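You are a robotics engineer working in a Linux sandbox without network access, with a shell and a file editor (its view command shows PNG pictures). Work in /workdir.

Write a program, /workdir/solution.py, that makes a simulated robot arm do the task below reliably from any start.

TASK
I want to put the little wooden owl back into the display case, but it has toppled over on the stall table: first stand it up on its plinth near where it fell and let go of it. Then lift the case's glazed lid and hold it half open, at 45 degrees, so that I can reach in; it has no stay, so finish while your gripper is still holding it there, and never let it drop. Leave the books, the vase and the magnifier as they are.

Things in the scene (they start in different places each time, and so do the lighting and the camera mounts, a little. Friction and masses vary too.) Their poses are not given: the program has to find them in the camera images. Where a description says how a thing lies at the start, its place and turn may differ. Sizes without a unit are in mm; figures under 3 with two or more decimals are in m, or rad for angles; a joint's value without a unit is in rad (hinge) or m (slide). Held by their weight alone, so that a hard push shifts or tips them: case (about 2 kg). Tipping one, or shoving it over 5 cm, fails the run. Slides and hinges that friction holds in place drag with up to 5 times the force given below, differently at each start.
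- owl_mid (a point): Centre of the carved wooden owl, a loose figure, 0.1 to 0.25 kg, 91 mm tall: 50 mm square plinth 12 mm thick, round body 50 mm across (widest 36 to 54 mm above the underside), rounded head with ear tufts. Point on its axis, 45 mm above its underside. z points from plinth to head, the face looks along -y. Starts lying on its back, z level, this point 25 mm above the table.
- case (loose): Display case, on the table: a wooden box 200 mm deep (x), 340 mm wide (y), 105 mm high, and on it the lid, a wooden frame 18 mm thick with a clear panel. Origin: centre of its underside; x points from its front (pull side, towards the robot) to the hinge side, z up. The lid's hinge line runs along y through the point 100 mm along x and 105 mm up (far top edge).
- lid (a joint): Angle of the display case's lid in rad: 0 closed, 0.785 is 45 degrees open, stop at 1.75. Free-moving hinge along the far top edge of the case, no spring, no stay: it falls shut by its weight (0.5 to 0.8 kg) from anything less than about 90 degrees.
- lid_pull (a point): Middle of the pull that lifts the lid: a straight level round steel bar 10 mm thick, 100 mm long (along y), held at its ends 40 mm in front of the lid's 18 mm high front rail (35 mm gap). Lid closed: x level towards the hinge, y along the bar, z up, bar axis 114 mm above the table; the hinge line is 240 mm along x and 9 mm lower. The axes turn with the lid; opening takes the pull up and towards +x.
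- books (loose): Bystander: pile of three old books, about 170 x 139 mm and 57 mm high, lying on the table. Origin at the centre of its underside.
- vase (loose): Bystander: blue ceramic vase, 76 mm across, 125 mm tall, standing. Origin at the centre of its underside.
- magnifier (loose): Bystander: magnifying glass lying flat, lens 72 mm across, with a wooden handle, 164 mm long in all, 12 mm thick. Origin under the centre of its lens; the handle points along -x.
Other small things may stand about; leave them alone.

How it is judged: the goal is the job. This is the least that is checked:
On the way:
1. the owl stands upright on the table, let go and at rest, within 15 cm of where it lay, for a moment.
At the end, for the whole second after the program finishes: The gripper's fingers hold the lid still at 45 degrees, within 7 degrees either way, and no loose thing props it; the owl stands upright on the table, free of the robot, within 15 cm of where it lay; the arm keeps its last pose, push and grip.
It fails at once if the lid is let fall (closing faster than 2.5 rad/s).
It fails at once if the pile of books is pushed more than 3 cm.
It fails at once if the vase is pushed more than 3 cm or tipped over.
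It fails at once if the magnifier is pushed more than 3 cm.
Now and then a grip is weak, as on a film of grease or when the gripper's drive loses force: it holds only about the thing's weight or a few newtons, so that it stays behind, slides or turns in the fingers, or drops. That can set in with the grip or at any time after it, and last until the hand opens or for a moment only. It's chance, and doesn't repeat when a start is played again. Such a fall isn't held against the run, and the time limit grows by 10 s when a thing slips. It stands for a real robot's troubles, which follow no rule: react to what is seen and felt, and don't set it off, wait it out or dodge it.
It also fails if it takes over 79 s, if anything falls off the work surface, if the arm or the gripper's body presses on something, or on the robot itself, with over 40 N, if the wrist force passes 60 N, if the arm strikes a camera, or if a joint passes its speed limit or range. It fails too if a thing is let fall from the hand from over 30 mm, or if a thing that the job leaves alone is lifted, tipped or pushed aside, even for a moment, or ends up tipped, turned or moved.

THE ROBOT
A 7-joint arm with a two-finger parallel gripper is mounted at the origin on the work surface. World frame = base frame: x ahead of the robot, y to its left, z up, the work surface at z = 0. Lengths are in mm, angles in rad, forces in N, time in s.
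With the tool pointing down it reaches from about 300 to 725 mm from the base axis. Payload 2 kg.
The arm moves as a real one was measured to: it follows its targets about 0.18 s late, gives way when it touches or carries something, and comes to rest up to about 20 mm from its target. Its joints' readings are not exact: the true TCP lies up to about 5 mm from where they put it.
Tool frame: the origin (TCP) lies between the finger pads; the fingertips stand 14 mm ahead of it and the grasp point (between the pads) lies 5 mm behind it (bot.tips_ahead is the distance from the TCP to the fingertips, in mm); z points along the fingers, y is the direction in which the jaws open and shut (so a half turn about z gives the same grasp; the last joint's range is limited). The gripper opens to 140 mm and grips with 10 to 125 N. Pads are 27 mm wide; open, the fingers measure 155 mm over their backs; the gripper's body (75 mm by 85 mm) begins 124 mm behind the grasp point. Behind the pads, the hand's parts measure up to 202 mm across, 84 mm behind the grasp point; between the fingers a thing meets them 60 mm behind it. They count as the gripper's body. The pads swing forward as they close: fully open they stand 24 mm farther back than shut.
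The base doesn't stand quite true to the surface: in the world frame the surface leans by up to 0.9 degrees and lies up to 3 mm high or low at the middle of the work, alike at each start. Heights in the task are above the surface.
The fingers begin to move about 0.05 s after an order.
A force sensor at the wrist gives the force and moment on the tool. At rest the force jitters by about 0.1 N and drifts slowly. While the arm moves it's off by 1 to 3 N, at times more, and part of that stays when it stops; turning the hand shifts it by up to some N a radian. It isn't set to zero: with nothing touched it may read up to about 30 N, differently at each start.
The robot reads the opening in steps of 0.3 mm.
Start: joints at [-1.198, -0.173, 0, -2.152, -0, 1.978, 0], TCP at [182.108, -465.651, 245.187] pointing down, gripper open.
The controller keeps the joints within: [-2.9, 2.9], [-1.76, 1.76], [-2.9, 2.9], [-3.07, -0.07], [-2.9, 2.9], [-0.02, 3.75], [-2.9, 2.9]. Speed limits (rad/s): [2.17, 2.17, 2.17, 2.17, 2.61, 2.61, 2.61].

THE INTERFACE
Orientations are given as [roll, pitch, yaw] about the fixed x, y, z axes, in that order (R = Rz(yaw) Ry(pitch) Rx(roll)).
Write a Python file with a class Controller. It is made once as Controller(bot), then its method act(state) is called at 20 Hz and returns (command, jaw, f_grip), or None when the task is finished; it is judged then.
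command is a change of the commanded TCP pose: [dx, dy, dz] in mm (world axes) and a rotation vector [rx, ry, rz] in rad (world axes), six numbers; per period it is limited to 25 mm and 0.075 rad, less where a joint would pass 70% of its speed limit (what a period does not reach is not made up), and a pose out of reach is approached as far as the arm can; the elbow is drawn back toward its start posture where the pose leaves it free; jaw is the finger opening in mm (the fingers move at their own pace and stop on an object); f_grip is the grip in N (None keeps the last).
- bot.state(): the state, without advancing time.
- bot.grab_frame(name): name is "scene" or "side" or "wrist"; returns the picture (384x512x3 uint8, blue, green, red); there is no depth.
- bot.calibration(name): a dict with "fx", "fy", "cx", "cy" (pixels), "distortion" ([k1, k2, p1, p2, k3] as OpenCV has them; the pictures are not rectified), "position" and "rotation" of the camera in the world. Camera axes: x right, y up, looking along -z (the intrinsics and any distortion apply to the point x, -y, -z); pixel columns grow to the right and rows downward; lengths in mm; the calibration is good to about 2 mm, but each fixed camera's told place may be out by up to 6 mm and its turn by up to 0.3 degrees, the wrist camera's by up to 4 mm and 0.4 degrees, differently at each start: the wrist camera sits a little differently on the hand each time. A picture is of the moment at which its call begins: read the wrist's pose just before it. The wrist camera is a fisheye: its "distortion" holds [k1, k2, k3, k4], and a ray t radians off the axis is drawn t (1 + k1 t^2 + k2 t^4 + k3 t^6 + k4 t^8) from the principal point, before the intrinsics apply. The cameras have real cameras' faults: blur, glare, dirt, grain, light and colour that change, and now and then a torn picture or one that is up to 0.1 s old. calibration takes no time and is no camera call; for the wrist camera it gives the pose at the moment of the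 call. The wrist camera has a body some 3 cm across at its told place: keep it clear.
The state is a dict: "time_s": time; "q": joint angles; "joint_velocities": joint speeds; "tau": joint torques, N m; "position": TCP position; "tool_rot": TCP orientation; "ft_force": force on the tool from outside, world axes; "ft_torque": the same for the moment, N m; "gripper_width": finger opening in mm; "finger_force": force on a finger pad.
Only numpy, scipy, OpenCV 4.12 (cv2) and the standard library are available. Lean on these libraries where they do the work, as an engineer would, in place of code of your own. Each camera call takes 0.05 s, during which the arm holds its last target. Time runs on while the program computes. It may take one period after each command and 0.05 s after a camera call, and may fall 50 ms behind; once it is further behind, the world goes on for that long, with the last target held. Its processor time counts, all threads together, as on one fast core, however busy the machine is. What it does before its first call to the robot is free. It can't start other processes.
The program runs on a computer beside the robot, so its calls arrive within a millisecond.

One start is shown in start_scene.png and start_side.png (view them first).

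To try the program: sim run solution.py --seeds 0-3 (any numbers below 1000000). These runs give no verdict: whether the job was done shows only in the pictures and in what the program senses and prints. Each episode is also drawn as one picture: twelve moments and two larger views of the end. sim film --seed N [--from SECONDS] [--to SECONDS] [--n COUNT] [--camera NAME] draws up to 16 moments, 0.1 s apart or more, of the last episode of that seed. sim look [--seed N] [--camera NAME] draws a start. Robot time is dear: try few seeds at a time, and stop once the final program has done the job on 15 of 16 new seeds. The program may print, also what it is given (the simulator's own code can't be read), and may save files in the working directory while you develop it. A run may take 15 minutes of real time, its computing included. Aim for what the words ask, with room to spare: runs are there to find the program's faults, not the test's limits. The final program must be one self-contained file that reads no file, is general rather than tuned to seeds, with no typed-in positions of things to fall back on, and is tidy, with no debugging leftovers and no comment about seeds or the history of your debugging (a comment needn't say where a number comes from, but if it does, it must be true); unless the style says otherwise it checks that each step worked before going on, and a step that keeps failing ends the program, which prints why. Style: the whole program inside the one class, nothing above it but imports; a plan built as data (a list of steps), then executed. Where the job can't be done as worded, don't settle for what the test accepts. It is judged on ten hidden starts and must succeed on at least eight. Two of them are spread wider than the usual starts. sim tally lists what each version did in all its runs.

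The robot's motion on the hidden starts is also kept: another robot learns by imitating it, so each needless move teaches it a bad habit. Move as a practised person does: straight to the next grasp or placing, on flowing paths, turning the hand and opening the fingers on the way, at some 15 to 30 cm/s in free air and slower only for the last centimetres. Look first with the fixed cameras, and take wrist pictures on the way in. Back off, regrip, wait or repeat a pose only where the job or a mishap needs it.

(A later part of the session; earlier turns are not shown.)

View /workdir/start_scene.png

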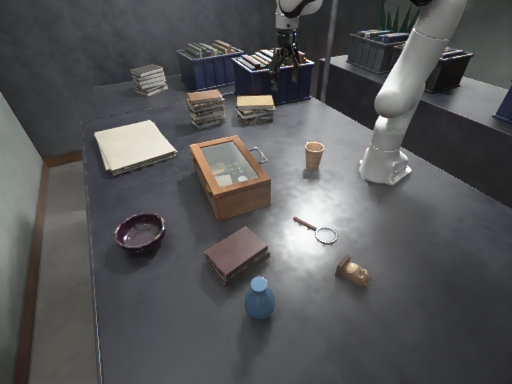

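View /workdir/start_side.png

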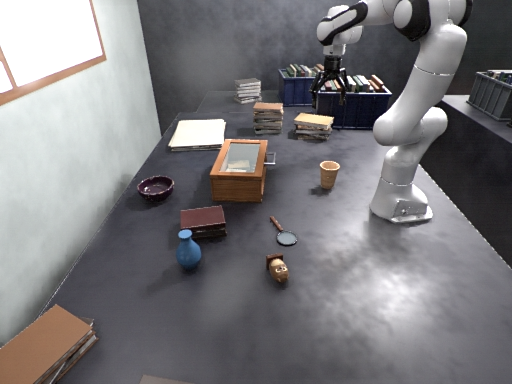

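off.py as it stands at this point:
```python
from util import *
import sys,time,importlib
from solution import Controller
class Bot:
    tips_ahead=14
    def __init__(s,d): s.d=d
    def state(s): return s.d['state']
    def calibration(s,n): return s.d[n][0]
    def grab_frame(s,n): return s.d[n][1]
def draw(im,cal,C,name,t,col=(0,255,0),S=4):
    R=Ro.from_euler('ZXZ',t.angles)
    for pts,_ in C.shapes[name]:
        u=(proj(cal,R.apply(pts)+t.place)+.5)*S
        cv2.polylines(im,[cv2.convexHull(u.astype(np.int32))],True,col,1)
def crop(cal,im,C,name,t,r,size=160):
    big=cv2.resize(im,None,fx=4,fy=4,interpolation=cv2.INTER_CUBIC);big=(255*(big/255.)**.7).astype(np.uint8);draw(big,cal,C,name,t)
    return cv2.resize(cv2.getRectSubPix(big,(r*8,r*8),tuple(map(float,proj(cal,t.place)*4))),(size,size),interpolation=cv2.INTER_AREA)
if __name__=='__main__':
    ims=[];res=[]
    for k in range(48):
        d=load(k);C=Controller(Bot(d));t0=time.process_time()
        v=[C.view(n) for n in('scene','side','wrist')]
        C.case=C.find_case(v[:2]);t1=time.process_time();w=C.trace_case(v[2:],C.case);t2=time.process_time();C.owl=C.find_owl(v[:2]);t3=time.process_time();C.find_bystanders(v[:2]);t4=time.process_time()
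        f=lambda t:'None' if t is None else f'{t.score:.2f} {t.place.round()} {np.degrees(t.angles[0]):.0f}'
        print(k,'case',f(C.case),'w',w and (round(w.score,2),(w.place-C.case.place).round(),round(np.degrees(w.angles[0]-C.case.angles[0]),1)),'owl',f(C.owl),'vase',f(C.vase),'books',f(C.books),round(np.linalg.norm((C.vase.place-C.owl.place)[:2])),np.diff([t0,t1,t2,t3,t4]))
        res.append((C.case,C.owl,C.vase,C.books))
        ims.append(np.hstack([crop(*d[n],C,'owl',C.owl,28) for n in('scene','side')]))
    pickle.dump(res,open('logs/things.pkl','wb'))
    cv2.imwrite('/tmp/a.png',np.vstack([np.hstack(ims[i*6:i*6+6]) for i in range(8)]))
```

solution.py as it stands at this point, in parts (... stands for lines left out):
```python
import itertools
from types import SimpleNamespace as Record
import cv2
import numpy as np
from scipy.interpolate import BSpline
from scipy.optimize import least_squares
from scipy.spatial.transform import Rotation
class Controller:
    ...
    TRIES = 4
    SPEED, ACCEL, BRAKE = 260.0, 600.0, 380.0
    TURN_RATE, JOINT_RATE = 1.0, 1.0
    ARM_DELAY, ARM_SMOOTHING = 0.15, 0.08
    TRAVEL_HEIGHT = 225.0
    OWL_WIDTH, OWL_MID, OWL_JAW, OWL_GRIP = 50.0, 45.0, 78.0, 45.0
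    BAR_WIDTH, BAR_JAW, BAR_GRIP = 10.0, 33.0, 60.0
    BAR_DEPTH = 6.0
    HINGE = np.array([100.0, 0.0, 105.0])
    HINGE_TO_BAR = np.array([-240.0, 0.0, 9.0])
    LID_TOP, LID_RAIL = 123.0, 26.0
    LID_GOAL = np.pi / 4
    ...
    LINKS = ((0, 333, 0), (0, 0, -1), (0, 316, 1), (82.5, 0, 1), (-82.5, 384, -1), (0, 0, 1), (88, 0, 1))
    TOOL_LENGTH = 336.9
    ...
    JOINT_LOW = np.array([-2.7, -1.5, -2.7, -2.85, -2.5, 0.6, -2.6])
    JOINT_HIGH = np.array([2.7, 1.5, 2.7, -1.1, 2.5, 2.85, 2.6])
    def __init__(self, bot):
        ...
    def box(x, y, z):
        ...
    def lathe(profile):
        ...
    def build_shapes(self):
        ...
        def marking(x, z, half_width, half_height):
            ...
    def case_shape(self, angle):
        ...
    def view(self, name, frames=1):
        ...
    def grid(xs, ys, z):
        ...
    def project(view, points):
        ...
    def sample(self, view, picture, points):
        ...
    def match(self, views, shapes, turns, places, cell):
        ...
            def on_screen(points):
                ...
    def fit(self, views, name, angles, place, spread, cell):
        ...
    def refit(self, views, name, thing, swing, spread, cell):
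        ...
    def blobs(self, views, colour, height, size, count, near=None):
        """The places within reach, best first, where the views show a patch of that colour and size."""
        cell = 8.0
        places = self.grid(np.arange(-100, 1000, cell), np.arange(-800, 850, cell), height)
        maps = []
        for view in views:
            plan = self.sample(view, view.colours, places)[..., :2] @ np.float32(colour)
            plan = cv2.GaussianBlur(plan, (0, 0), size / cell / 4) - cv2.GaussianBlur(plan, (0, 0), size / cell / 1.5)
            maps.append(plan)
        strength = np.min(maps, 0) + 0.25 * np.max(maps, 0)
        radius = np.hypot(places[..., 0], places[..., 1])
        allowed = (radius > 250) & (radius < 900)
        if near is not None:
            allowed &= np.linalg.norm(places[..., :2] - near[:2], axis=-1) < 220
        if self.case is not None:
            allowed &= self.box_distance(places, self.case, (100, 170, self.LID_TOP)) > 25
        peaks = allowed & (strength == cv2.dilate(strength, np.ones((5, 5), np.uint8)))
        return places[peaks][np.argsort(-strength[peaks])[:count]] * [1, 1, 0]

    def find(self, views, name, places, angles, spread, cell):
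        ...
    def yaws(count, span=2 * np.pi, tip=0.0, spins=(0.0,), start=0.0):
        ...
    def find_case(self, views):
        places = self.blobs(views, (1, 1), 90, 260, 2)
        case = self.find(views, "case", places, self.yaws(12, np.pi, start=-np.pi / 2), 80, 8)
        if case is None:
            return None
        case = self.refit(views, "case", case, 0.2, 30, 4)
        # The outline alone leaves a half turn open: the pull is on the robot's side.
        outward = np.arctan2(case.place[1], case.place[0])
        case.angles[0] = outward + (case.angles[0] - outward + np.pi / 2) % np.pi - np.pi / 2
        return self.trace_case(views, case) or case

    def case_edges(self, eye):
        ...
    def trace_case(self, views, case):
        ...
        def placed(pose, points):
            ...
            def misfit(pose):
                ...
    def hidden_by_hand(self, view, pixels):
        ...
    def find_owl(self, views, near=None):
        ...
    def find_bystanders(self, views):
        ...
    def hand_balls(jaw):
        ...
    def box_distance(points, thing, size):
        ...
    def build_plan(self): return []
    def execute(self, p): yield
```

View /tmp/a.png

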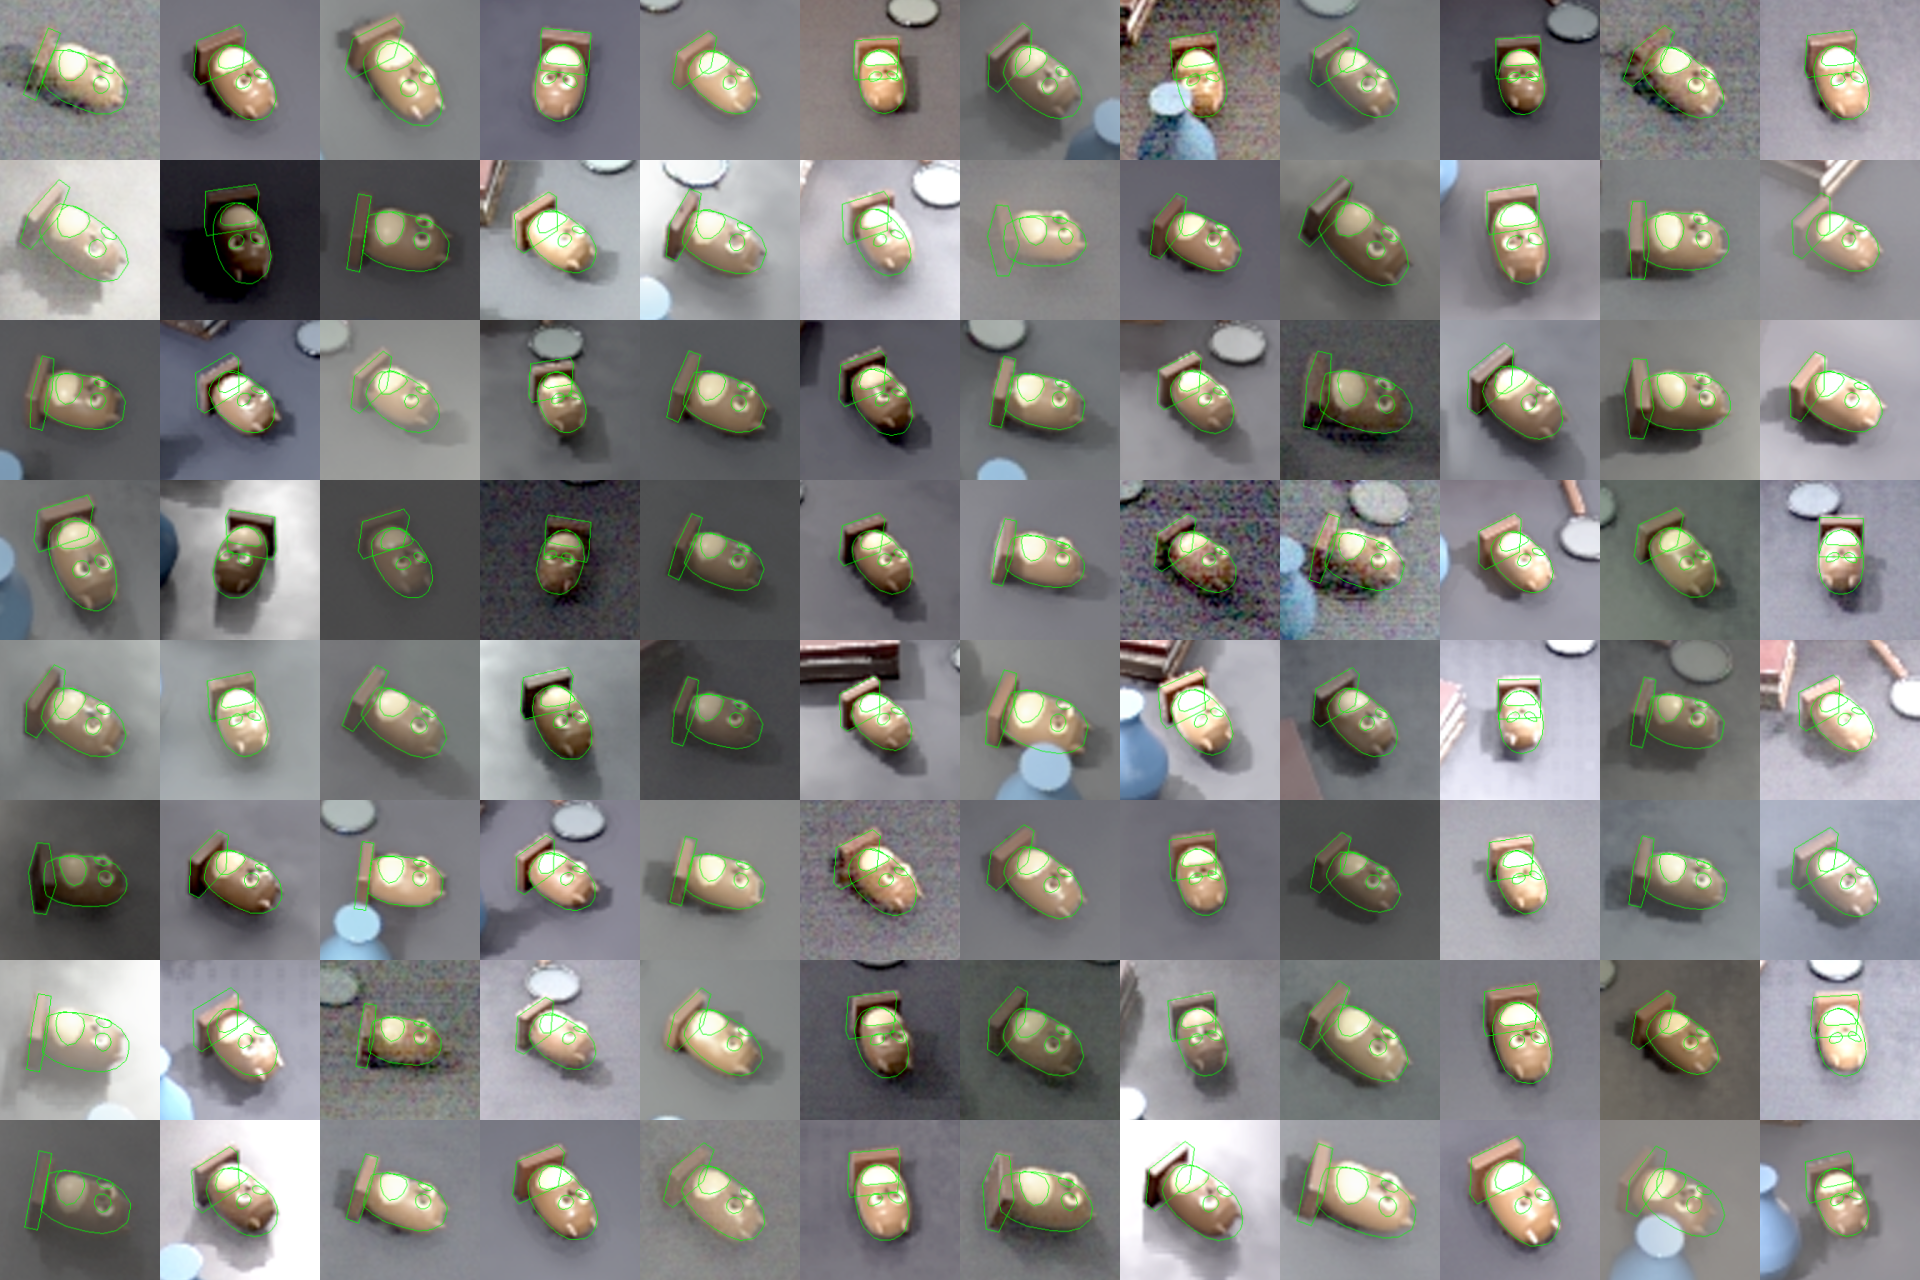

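```bash
cd /workdir; python3 - <<'E'
s=open('solution.py').read()
s=s.replace('''        places = self.blobs(views, (1, 1), 90, 260, 2)
        case = self.find(views, "case", places, self.yaws(12, np.pi, start=-np.pi / 2), 80, 8)
        if case is None:
            return None
        case = self.refit(views, "case", case, 0.2, 30, 4)
''','''        yaws = self.yaws(12, np.pi)
        centre = self.blobs(views, (1, 1), self.LID_TOP, 420, 1)
        around = (centre[:, None] + self.box((0,), (-120, 0, 120), (0,))).reshape(-1, 3)
        case = self.find(views, "case", around, yaws, 90, 9)
        if case is None:
            return None
        case = self.fit(views, "case", yaws, case.place, 60, 8)
        case = self.refit(views, "case", case, 0.2, 24, 4)
''')
open('solution.py','w').write(s)
s=open('off.py').read()
s=s.replace("ims.append(np.hstack([crop(*d[n],C,'owl',C.owl,28) for n in('scene','side')]))","ims.append(np.hstack([crop(*d[n],C,'case',C.case,r,330) for n,r in(('scene',70),('side',60),('wrist',100))]))")
s=s.replace("ims[i*6:i*6+6]) for i in range(8)","ims[i*2:i*2+2]) for i in range(5)")
s=s.replace("'owl',f(C.owl),'vase',f(C.vase),","")
open('off.py','w').write(s)
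E
python3 off.py | sed 's/np.float64//g'
```

View /tmp/a.png

```text
0 case 0.83 [ 556. -267.    8.] -11 w ((0.55), array([ -4., -20.,  -3.]), (1.3)) books 0.80 [645. 199.   0.] 168 212 [0.16 0.01 0.18 0.08]
1 case 0.94 [ 518. -318.    9.] -30 w ((0.35), array([ 18.,  -5., -12.]), (-0.4)) books 0.86 [625. 137.   0.] -9 158 [0.16 0.01 0.19 0.08]
2 case 0.84 [ 564. -181.    8.] 0 w ((0.66), array([ -8., -13.,  -7.]), (-0.0)) books 0.64 [669. 103.   0.] 0 295 [0.15 0.01 0.17 0.08]
3 case 0.73 [618. -99.   8.] -5 w ((0.89), array([-13., -14.,  -9.]), (0.9)) books 0.45 [719. 124.   0.] 60 113 [0.15 0.01 0.17 0.07]
4 case 0.74 [ 542. -216.    1.] 8 w ((0.9), array([ -9., -19.,  -0.]), (0.3)) books 0.70 [736. 121.   0.] 150 203 [0.15 0.01 0.17 0.08]
5 case 0.86 [570. -98.   4.] -3 w ((0.85), array([-5., -9., -8.]), (0.9)) books 0.62 [714. 206.   0.] 150 230 [0.15 0.01 0.17 0.08]
6 case 0.78 [ 511. -256.    3.] -7 w ((0.84), array([-6., -9., -0.]), (0.6)) books 0.78 [633. 114.   0.] 9 748 [0.14 0.01 0.16 0.07]
7 case 0.92 [ 584. -166.   13.] -7 w ((0.89), array([ -2., -24., -15.]), (1.4)) books 0.76 [674. 207.   0.] -6 162 [0.14 0.01 0.17 0.08]
8 case 0.64 [ 570. -135.   -6.] 6 w ((0.84), array([-5., -3.,  8.]), (0.7)) books 0.51 [696. 197.   0.] 3 152 [0.15 0.01 0.17 0.08]
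9 case 0.82 [ 512. -315.    8.] 4 w ((0.73), array([ -2., -28.,  -6.]), (0.8)) books 0.82 [619. 136.   0.] 144 236 [0.15 0.01 0.17 0.08]
10 case 0.75 [ 523. -261.   13.] -14 w ((0.81), array([ -5., -27., -11.]), (0.5)) books 0.80 [722. 102.   0.] 171 129 [0.16 0.01 0.18 0.08]
11 case 0.86 [ 535. -258.    5.] -16 w ((0.72), array([ -7., -23.,  -5.]), (1.9)) books 0.63 [654. 168.   0.] 150 144 [0.15 0.01 0.17 0.08]
12 case 0.71 [ 543. -220.   -4.] -22 w ((0.75), array([ 2., -6.,  6.]), (0.4)) books 0.56 [652.  43.   0.] 66 151 [0.15 0.01 0.17 0.08]
13 case 0.51 [ 124. -893.    0.] -27 w None books 0.73 [672. 252.   0.] 153 282 [0.15 0.   0.18 0.08]
14 case 0.82 [ 621. -114.    9.] 18 w ((0.93), array([  1., -10., -11.]), (0.6)) books 0.41 [659. 204.   0.] 0 189 [0.15 0.01 0.17 0.08]
15 case 0.89 [618. -44.   2.] -0 w ((0.78), array([ -1., -16.,  -8.]), (0.9)) books 0.44 [663. 172.   0.] 75 164 [0.15 0.01 0.18 0.08]
Traceback (most recent call last):
  File "/workdir/off.py", line 23, in <module>
    C.case=C.find_case(v[:2]);t1=time.process_time();w=C.trace_case(v[2:],C.case);t2=time.process_time();C.owl=C.find_owl(v[:2]);t3=time.process_time();C.find_bystanders(v[:2]);t4=time.process_time()
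                                                       ~~~~~~~~~~~~^^^^^^^^^^^^^^
  File "/workdir/solution.py", line 264, in trace_case
    start = np.r_[case.place, case.angles[0]]
                  ^^^^^^^^^^
AttributeError: 'NoneType' object has no attribute 'place'
```

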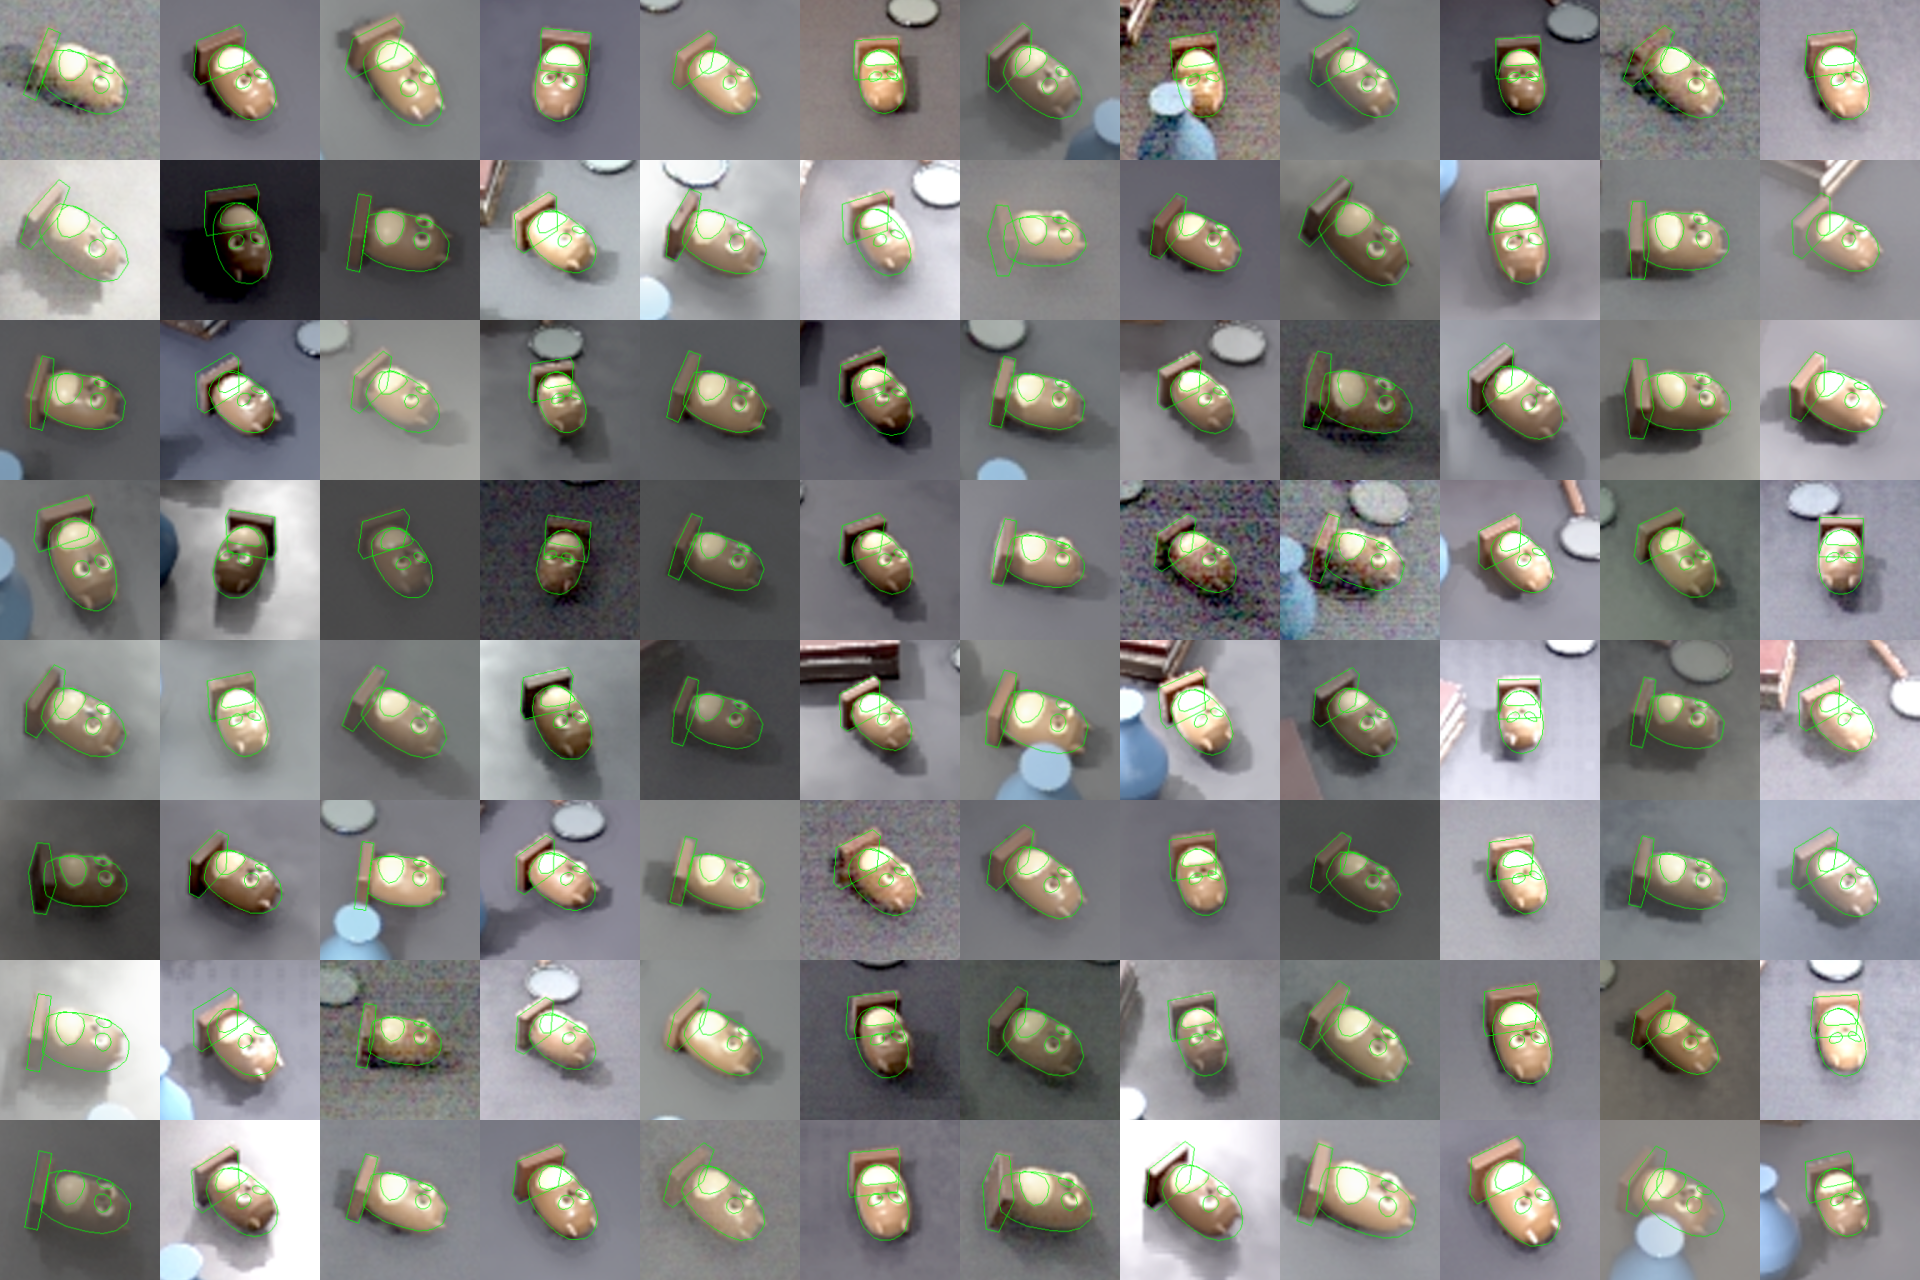

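```bash
cd /workdir; python3 - <<'E'
s=open('solution.py').read()
s=s.replace('''            plan = self.sample(view, view.colours, places)[..., :2] @ np.float32(colour)
''','''            plan = self.sample(view, view.colours, places)[..., :2] @ np.float32(colour)
            plan = np.maximum(cv2.GaussianBlur(plan, (0, 0), 1), 0)
''')
s=s.replace("self.LID_TOP, 420, 1)","self.LID_TOP, 320, 2)").replace("(-120, 0, 120)","(-130, 0)")
open('solution.py','w').write(s)
E
sed -i "s/'books',f(C.books),/round(C.owl.score,2),'books',f(C.books),/" off.py; python3 off.py | sed 's/np.float64//g'
```

View /tmp/a.png

```text
0 case 0.82 [ 556. -267.    9.] -11 w ((0.55), array([ -4., -20.,  -3.]), (1.3)) 0.82 books 0.80 [645. 199.   0.] 168 212 [0.18 0.01 0.18 0.08]
1 case 0.94 [ 518. -318.    9.] -30 w ((0.35), array([ 18.,  -5., -12.]), (-0.4)) 0.89 books 0.86 [625. 137.   0.] -9 158 [0.19 0.01 0.19 0.09]
2 case 0.84 [ 564. -181.    8.] 0 w ((0.66), array([ -8., -14.,  -7.]), (-0.1)) 0.82 books 0.64 [669. 103.   0.] 0 295 [0.19 0.01 0.19 0.08]
3 case 0.73 [618. -99.   8.] -5 w ((0.89), array([-13., -14.,  -9.]), (0.9)) 0.7 books 0.45 [719. 124.   0.] 60 113 [0.18 0.01 0.18 0.08]
4 case 0.74 [ 542. -216.    1.] 8 w ((0.91), array([ -9., -19.,  -0.]), (0.3)) 0.88 books 0.70 [736. 121.   0.] 150 204 [0.18 0.01 0.18 0.08]
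5 case 0.86 [570. -98.   4.] -3 w ((0.85), array([-5., -9., -8.]), (0.9)) 0.8 books 0.62 [714. 206.   0.] 150 229 [0.18 0.01 0.18 0.08]
6 case 0.78 [ 511. -256.    3.] -7 w ((0.83), array([-6., -9., -1.]), (0.4)) 0.43 books 0.78 [633. 114.   0.] 9 748 [0.17 0.01 0.18 0.08]
7 case 0.91 [ 584. -165.   13.] -7 w ((0.89), array([ -1., -24., -15.]), (1.3)) 0.86 books 0.76 [674. 207.   0.] -6 162 [0.18 0.01 0.18 0.08]
8 case 0.65 [ 570. -134.   -6.] 6 w ((0.85), array([-5., -4.,  8.]), (0.7)) 0.8 books 0.51 [696. 197.   0.] 3 151 [0.18 0.01 0.18 0.08]
9 case 0.81 [ 512. -315.    8.] 4 w ((0.73), array([ -2., -28.,  -6.]), (0.9)) 0.87 books 0.82 [619. 136.   0.] 144 237 [0.18 0.01 0.19 0.08]
10 case 0.75 [ 523. -261.   13.] -14 w ((0.83), array([ -4., -26., -11.]), (0.5)) 0.86 books 0.80 [722. 102.   0.] 171 129 [0.18 0.01 0.19 0.08]
11 case 0.86 [ 535. -258.    5.] -16 w ((0.73), array([ -7., -24.,  -5.]), (1.9)) 0.86 books 0.63 [654. 168.   0.] 150 144 [0.18 0.01 0.19 0.09]
12 case 0.71 [ 543. -220.   -4.] -22 w ((0.75), array([ 3., -6.,  6.]), (0.3)) 0.87 books 0.56 [652.  43.   0.] 66 150 [0.18 0.01 0.18 0.08]
13 case 0.83 [ 597. -209.    7.] 5 w ((0.89), array([  2., -10.,  -5.]), (-0.3)) 0.86 books 0.73 [672. 252.   0.] 153 282 [0.18 0.01 0.18 0.08]
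14 case 0.82 [ 621. -114.    9.] 18 w ((0.93), array([  1., -10., -11.]), (0.6)) 0.92 books 0.41 [659. 204.   0.] 0 190 [0.19 0.01 0.19 0.09]
15 case 0.89 [618. -45.   2.] -0 w ((0.77), array([ -1., -15.,  -8.]), (0.8)) 0.89 books 0.43 [663. 172.   0.] 75 164 [0.19 0.01 0.19 0.09]
16 case 0.65 [ 531. -244.    1.] -8 w ((0.86), array([ -3., -10.,   6.]), (-0.6)) 0.87 books 0.61 [657. 156.   0.] 151 151 [0.19 0.01 0.19 0.08]
17 case 0.89 [ 547. -273.    9.] -7 w ((0.77), array([ -8., -16., -12.]), (0.3)) 0.83 books 0.73 [658. 215.   0.] 171 192 [0.18 0.01 0.19 0.08]
18 case 0.77 [ 526. -313.   14.] -14 w ((0.46), array([ -7., -12., -12.]), (0.3)) 0.85 books 0.51 [685. 117.   0.] 168 102 [0.19 0.01 0.19 0.08]
19 case 0.80 [ 491. -335.   -4.] -33 w ((0.6), array([5., 3., 4.]), (0.6)) 0.86 books 0.66 [676. 116.   0.] -9 286 [0.18 0.01 0.18 0.09]
20 case 0.80 [ 567. -252.   -2.] -25 w ((0.84), array([ -3., -14.,   4.]), (-0.1)) 0.92 books 0.55 [662. 285.   0.] -3 312 [0.19 0.01 0.19 0.09]
21 case 0.90 [ 520. -225.    6.] 6 w ((0.83), array([-6., -5., -6.]), (-0.3)) 0.82 books 0.69 [715. 104.   0.] 159 354 [0.19 0.01 0.19 0.09]
22 case 0.75 [ 535. -136.   12.] 9 w ((0.93), array([ -2., -17., -14.]), (-0.0)) 0.75 books 0.62 [724. 129.   0.] 171 117 [0.17 0.01 0.17 0.08]
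23 case 0.82 [ 556. -212.   14.] -10 w ((0.35), array([ 44.,  81., -50.]), (0.3)) 0.87 books 0.69 [733. 105.   0.] 156 198 [0.17 0.01 0.17 0.08]
24 case 0.93 [ 588. -306.    2.] -11 w ((0.83), array([ 4.,  0., -0.]), (0.1)) 0.88 books 0.62 [654.  82.   0.] 75 137 [0.17 0.01 0.17 0.08]
25 case 0.81 [616. -59.   4.] -1 w ((0.87), array([ -8., -17.,  -7.]), (0.5)) 0.9 books 0.49 [699. 297.   0.] 43 208 [0.17 0.01 0.17 0.08]
26 case 0.82 [ 457. -347.   10.] -12 w ((0.54), array([ -0., -24.,  -9.]), (0.7)) 0.85 books 0.64 [591.  76.   0.] 6 209 [0.17 0.01 0.17 0.08]
27 case 0.64 [ 544. -242.    5.] -11 w ((0.57), array([ 23., -17., -45.]), (0.6)) 0.7 books 0.73 [693. 175.   0.] -9 103 [0.17 0.01 0.17 0.08]
28 case 0.79 [ 477. -309.    4.] 2 w ((0.6), array([ -9., -30.,  -1.]), (0.6)) 0.81 books 0.71 [663. 232.   0.] 162 242 [0.18 0.01 0.18 0.08]
29 case 0.86 [ 547. -146.    2.] -4 w ((0.73), array([ -3., -21.,  -1.]), (0.5)) 0.78 books 0.58 [648. 157.   0.] 11 291 [0.17 0.01 0.17 0.08]
30 case 0.96 [ 549. -248.   12.] 3 w ((0.86), array([ -8., -18., -12.]), (1.5)) 0.89 books 0.75 [668. 178.   0.] 153 216 [0.17 0.01 0.17 0.08]
31 case 0.97 [ 485. -316.   13.] -6 w ((0.43), array([  3.,  13., -13.]), (1.0)) 0.83 books 0.81 [682. 105.   0.] 159 139 [0.17 0.01 0.18 0.08]
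32 case 0.83 [ 501. -309.    6.] -18 w ((0.62), array([-12., -19.,   2.]), (0.7)) 0.86 books 0.81 [718. 102.   0.] 168 262 [0.17 0.01 0.17 0.08]
33 case 0.93 [ 494. -313.   14.] -6 w ((0.36), array([-19., -36.,  -6.]), (0.7)) 0.9 books 0.85 [729. 196.   0.] 6 202 [0.16 0.01 0.18 0.08]
34 case 0.82 [ 606. -200.   -3.] 14 w ((0.91), array([-3., -4.,  8.]), (0.1)) 0.84 books 0.57 [688. 139.   0.] 72 308 [0.18 0.01 0.18 0.08]
35 case 0.91 [ 516. -230.    5.] -5 w ((0.79), array([ -2., -13.,  -4.]), (1.0)) 0.88 books 0.53 [621.  99.   0.] 141 215 [0.18 0.01 0.17 0.08]
36 case 0.80 [ 542. -317.   -0.] 5 w ((0.78), array([-4., -2.,  1.]), (1.3)) 0.78 books 0.81 [651. 108.   0.] 141 131 [0.18 0.01 0.18 0.08]
37 case 0.75 [ 500. -313.    2.] 5 w ((0.71), array([ -3., -20.,   2.]), (0.9)) 0.78 books 0.74 [646. 277.   0.] -6 360 [0.18 0.01 0.19 0.08]
38 case 0.77 [ 616. -161.   -3.] 7 w ((0.54), array([ 29.,   1., -32.]), (-2.3)) 0.84 books 0.55 [696. 107.   0.] 72 187 [0.18 0.01 0.18 0.08]
39 case 0.90 [ 548. -156.    6.] -7 w ((0.89), array([ -9., -15.,  -5.]), (0.3)) 0.9 books 0.73 [728. 219.   0.] 171 184 [0.18 0.01 0.18 0.08]
40 case 0.88 [ 567. -222.    4.] -21 w ((0.89), array([-11., -20.,  -6.]), (0.5)) 0.89 books 0.79 [740. 161.   0.] 153 191 [0.17 0.01 0.19 0.08]
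41 case 0.71 [ 552. -263.   15.] -0 w ((0.88), array([-14., -36., -11.]), (0.2)) 0.82 books 0.67 [598. 135.   0.] 162 192 [0.18 0.01 0.18 0.08]
42 case 0.43 [ 559. -266.   -5.] -7 w ((0.8), array([ -2., -19.,  12.]), (1.2)) 0.81 books None 165 [0.18 0.01 0.18 0.07]
43 case 0.93 [ 565. -271.    9.] -21 w ((0.79), array([  1., -19.,  -3.]), (0.4)) 0.88 books 0.81 [649. 319.   0.] 18 229 [0.18 0.01 0.19 0.09]
44 case 0.83 [ 525. -315.   -4.] 11 w ((0.83), array([-4., -4.,  9.]), (-0.6)) 0.88 books 0.79 [671. 309.   0.] 0 225 [0.19 0.01 0.19 0.09]
45 case 0.46 [ 592. -143.   13.] -17 w ((0.91), array([-10., -27., -12.]), (-0.5)) 0.83 books 0.61 [646. 286.   0.] 0 201 [0.19 0.01 0.19 0.08]
46 case 0.74 [ 566. -218.   13.] -16 w ((0.86), array([ -3., -25., -10.]), (0.3)) 0.84 books 0.76 [736. 109.   0.] 165 189 [0.18 0.01 0.19 0.08]
47 case 0.89 [ 545. -274.   -6.] -12 w ((0.61), array([6., 1., 5.]), (0.6)) 0.74 books 0.65 [693.  80.   0.] -9 104 [0.18 0.01 0.18 0.08]
```

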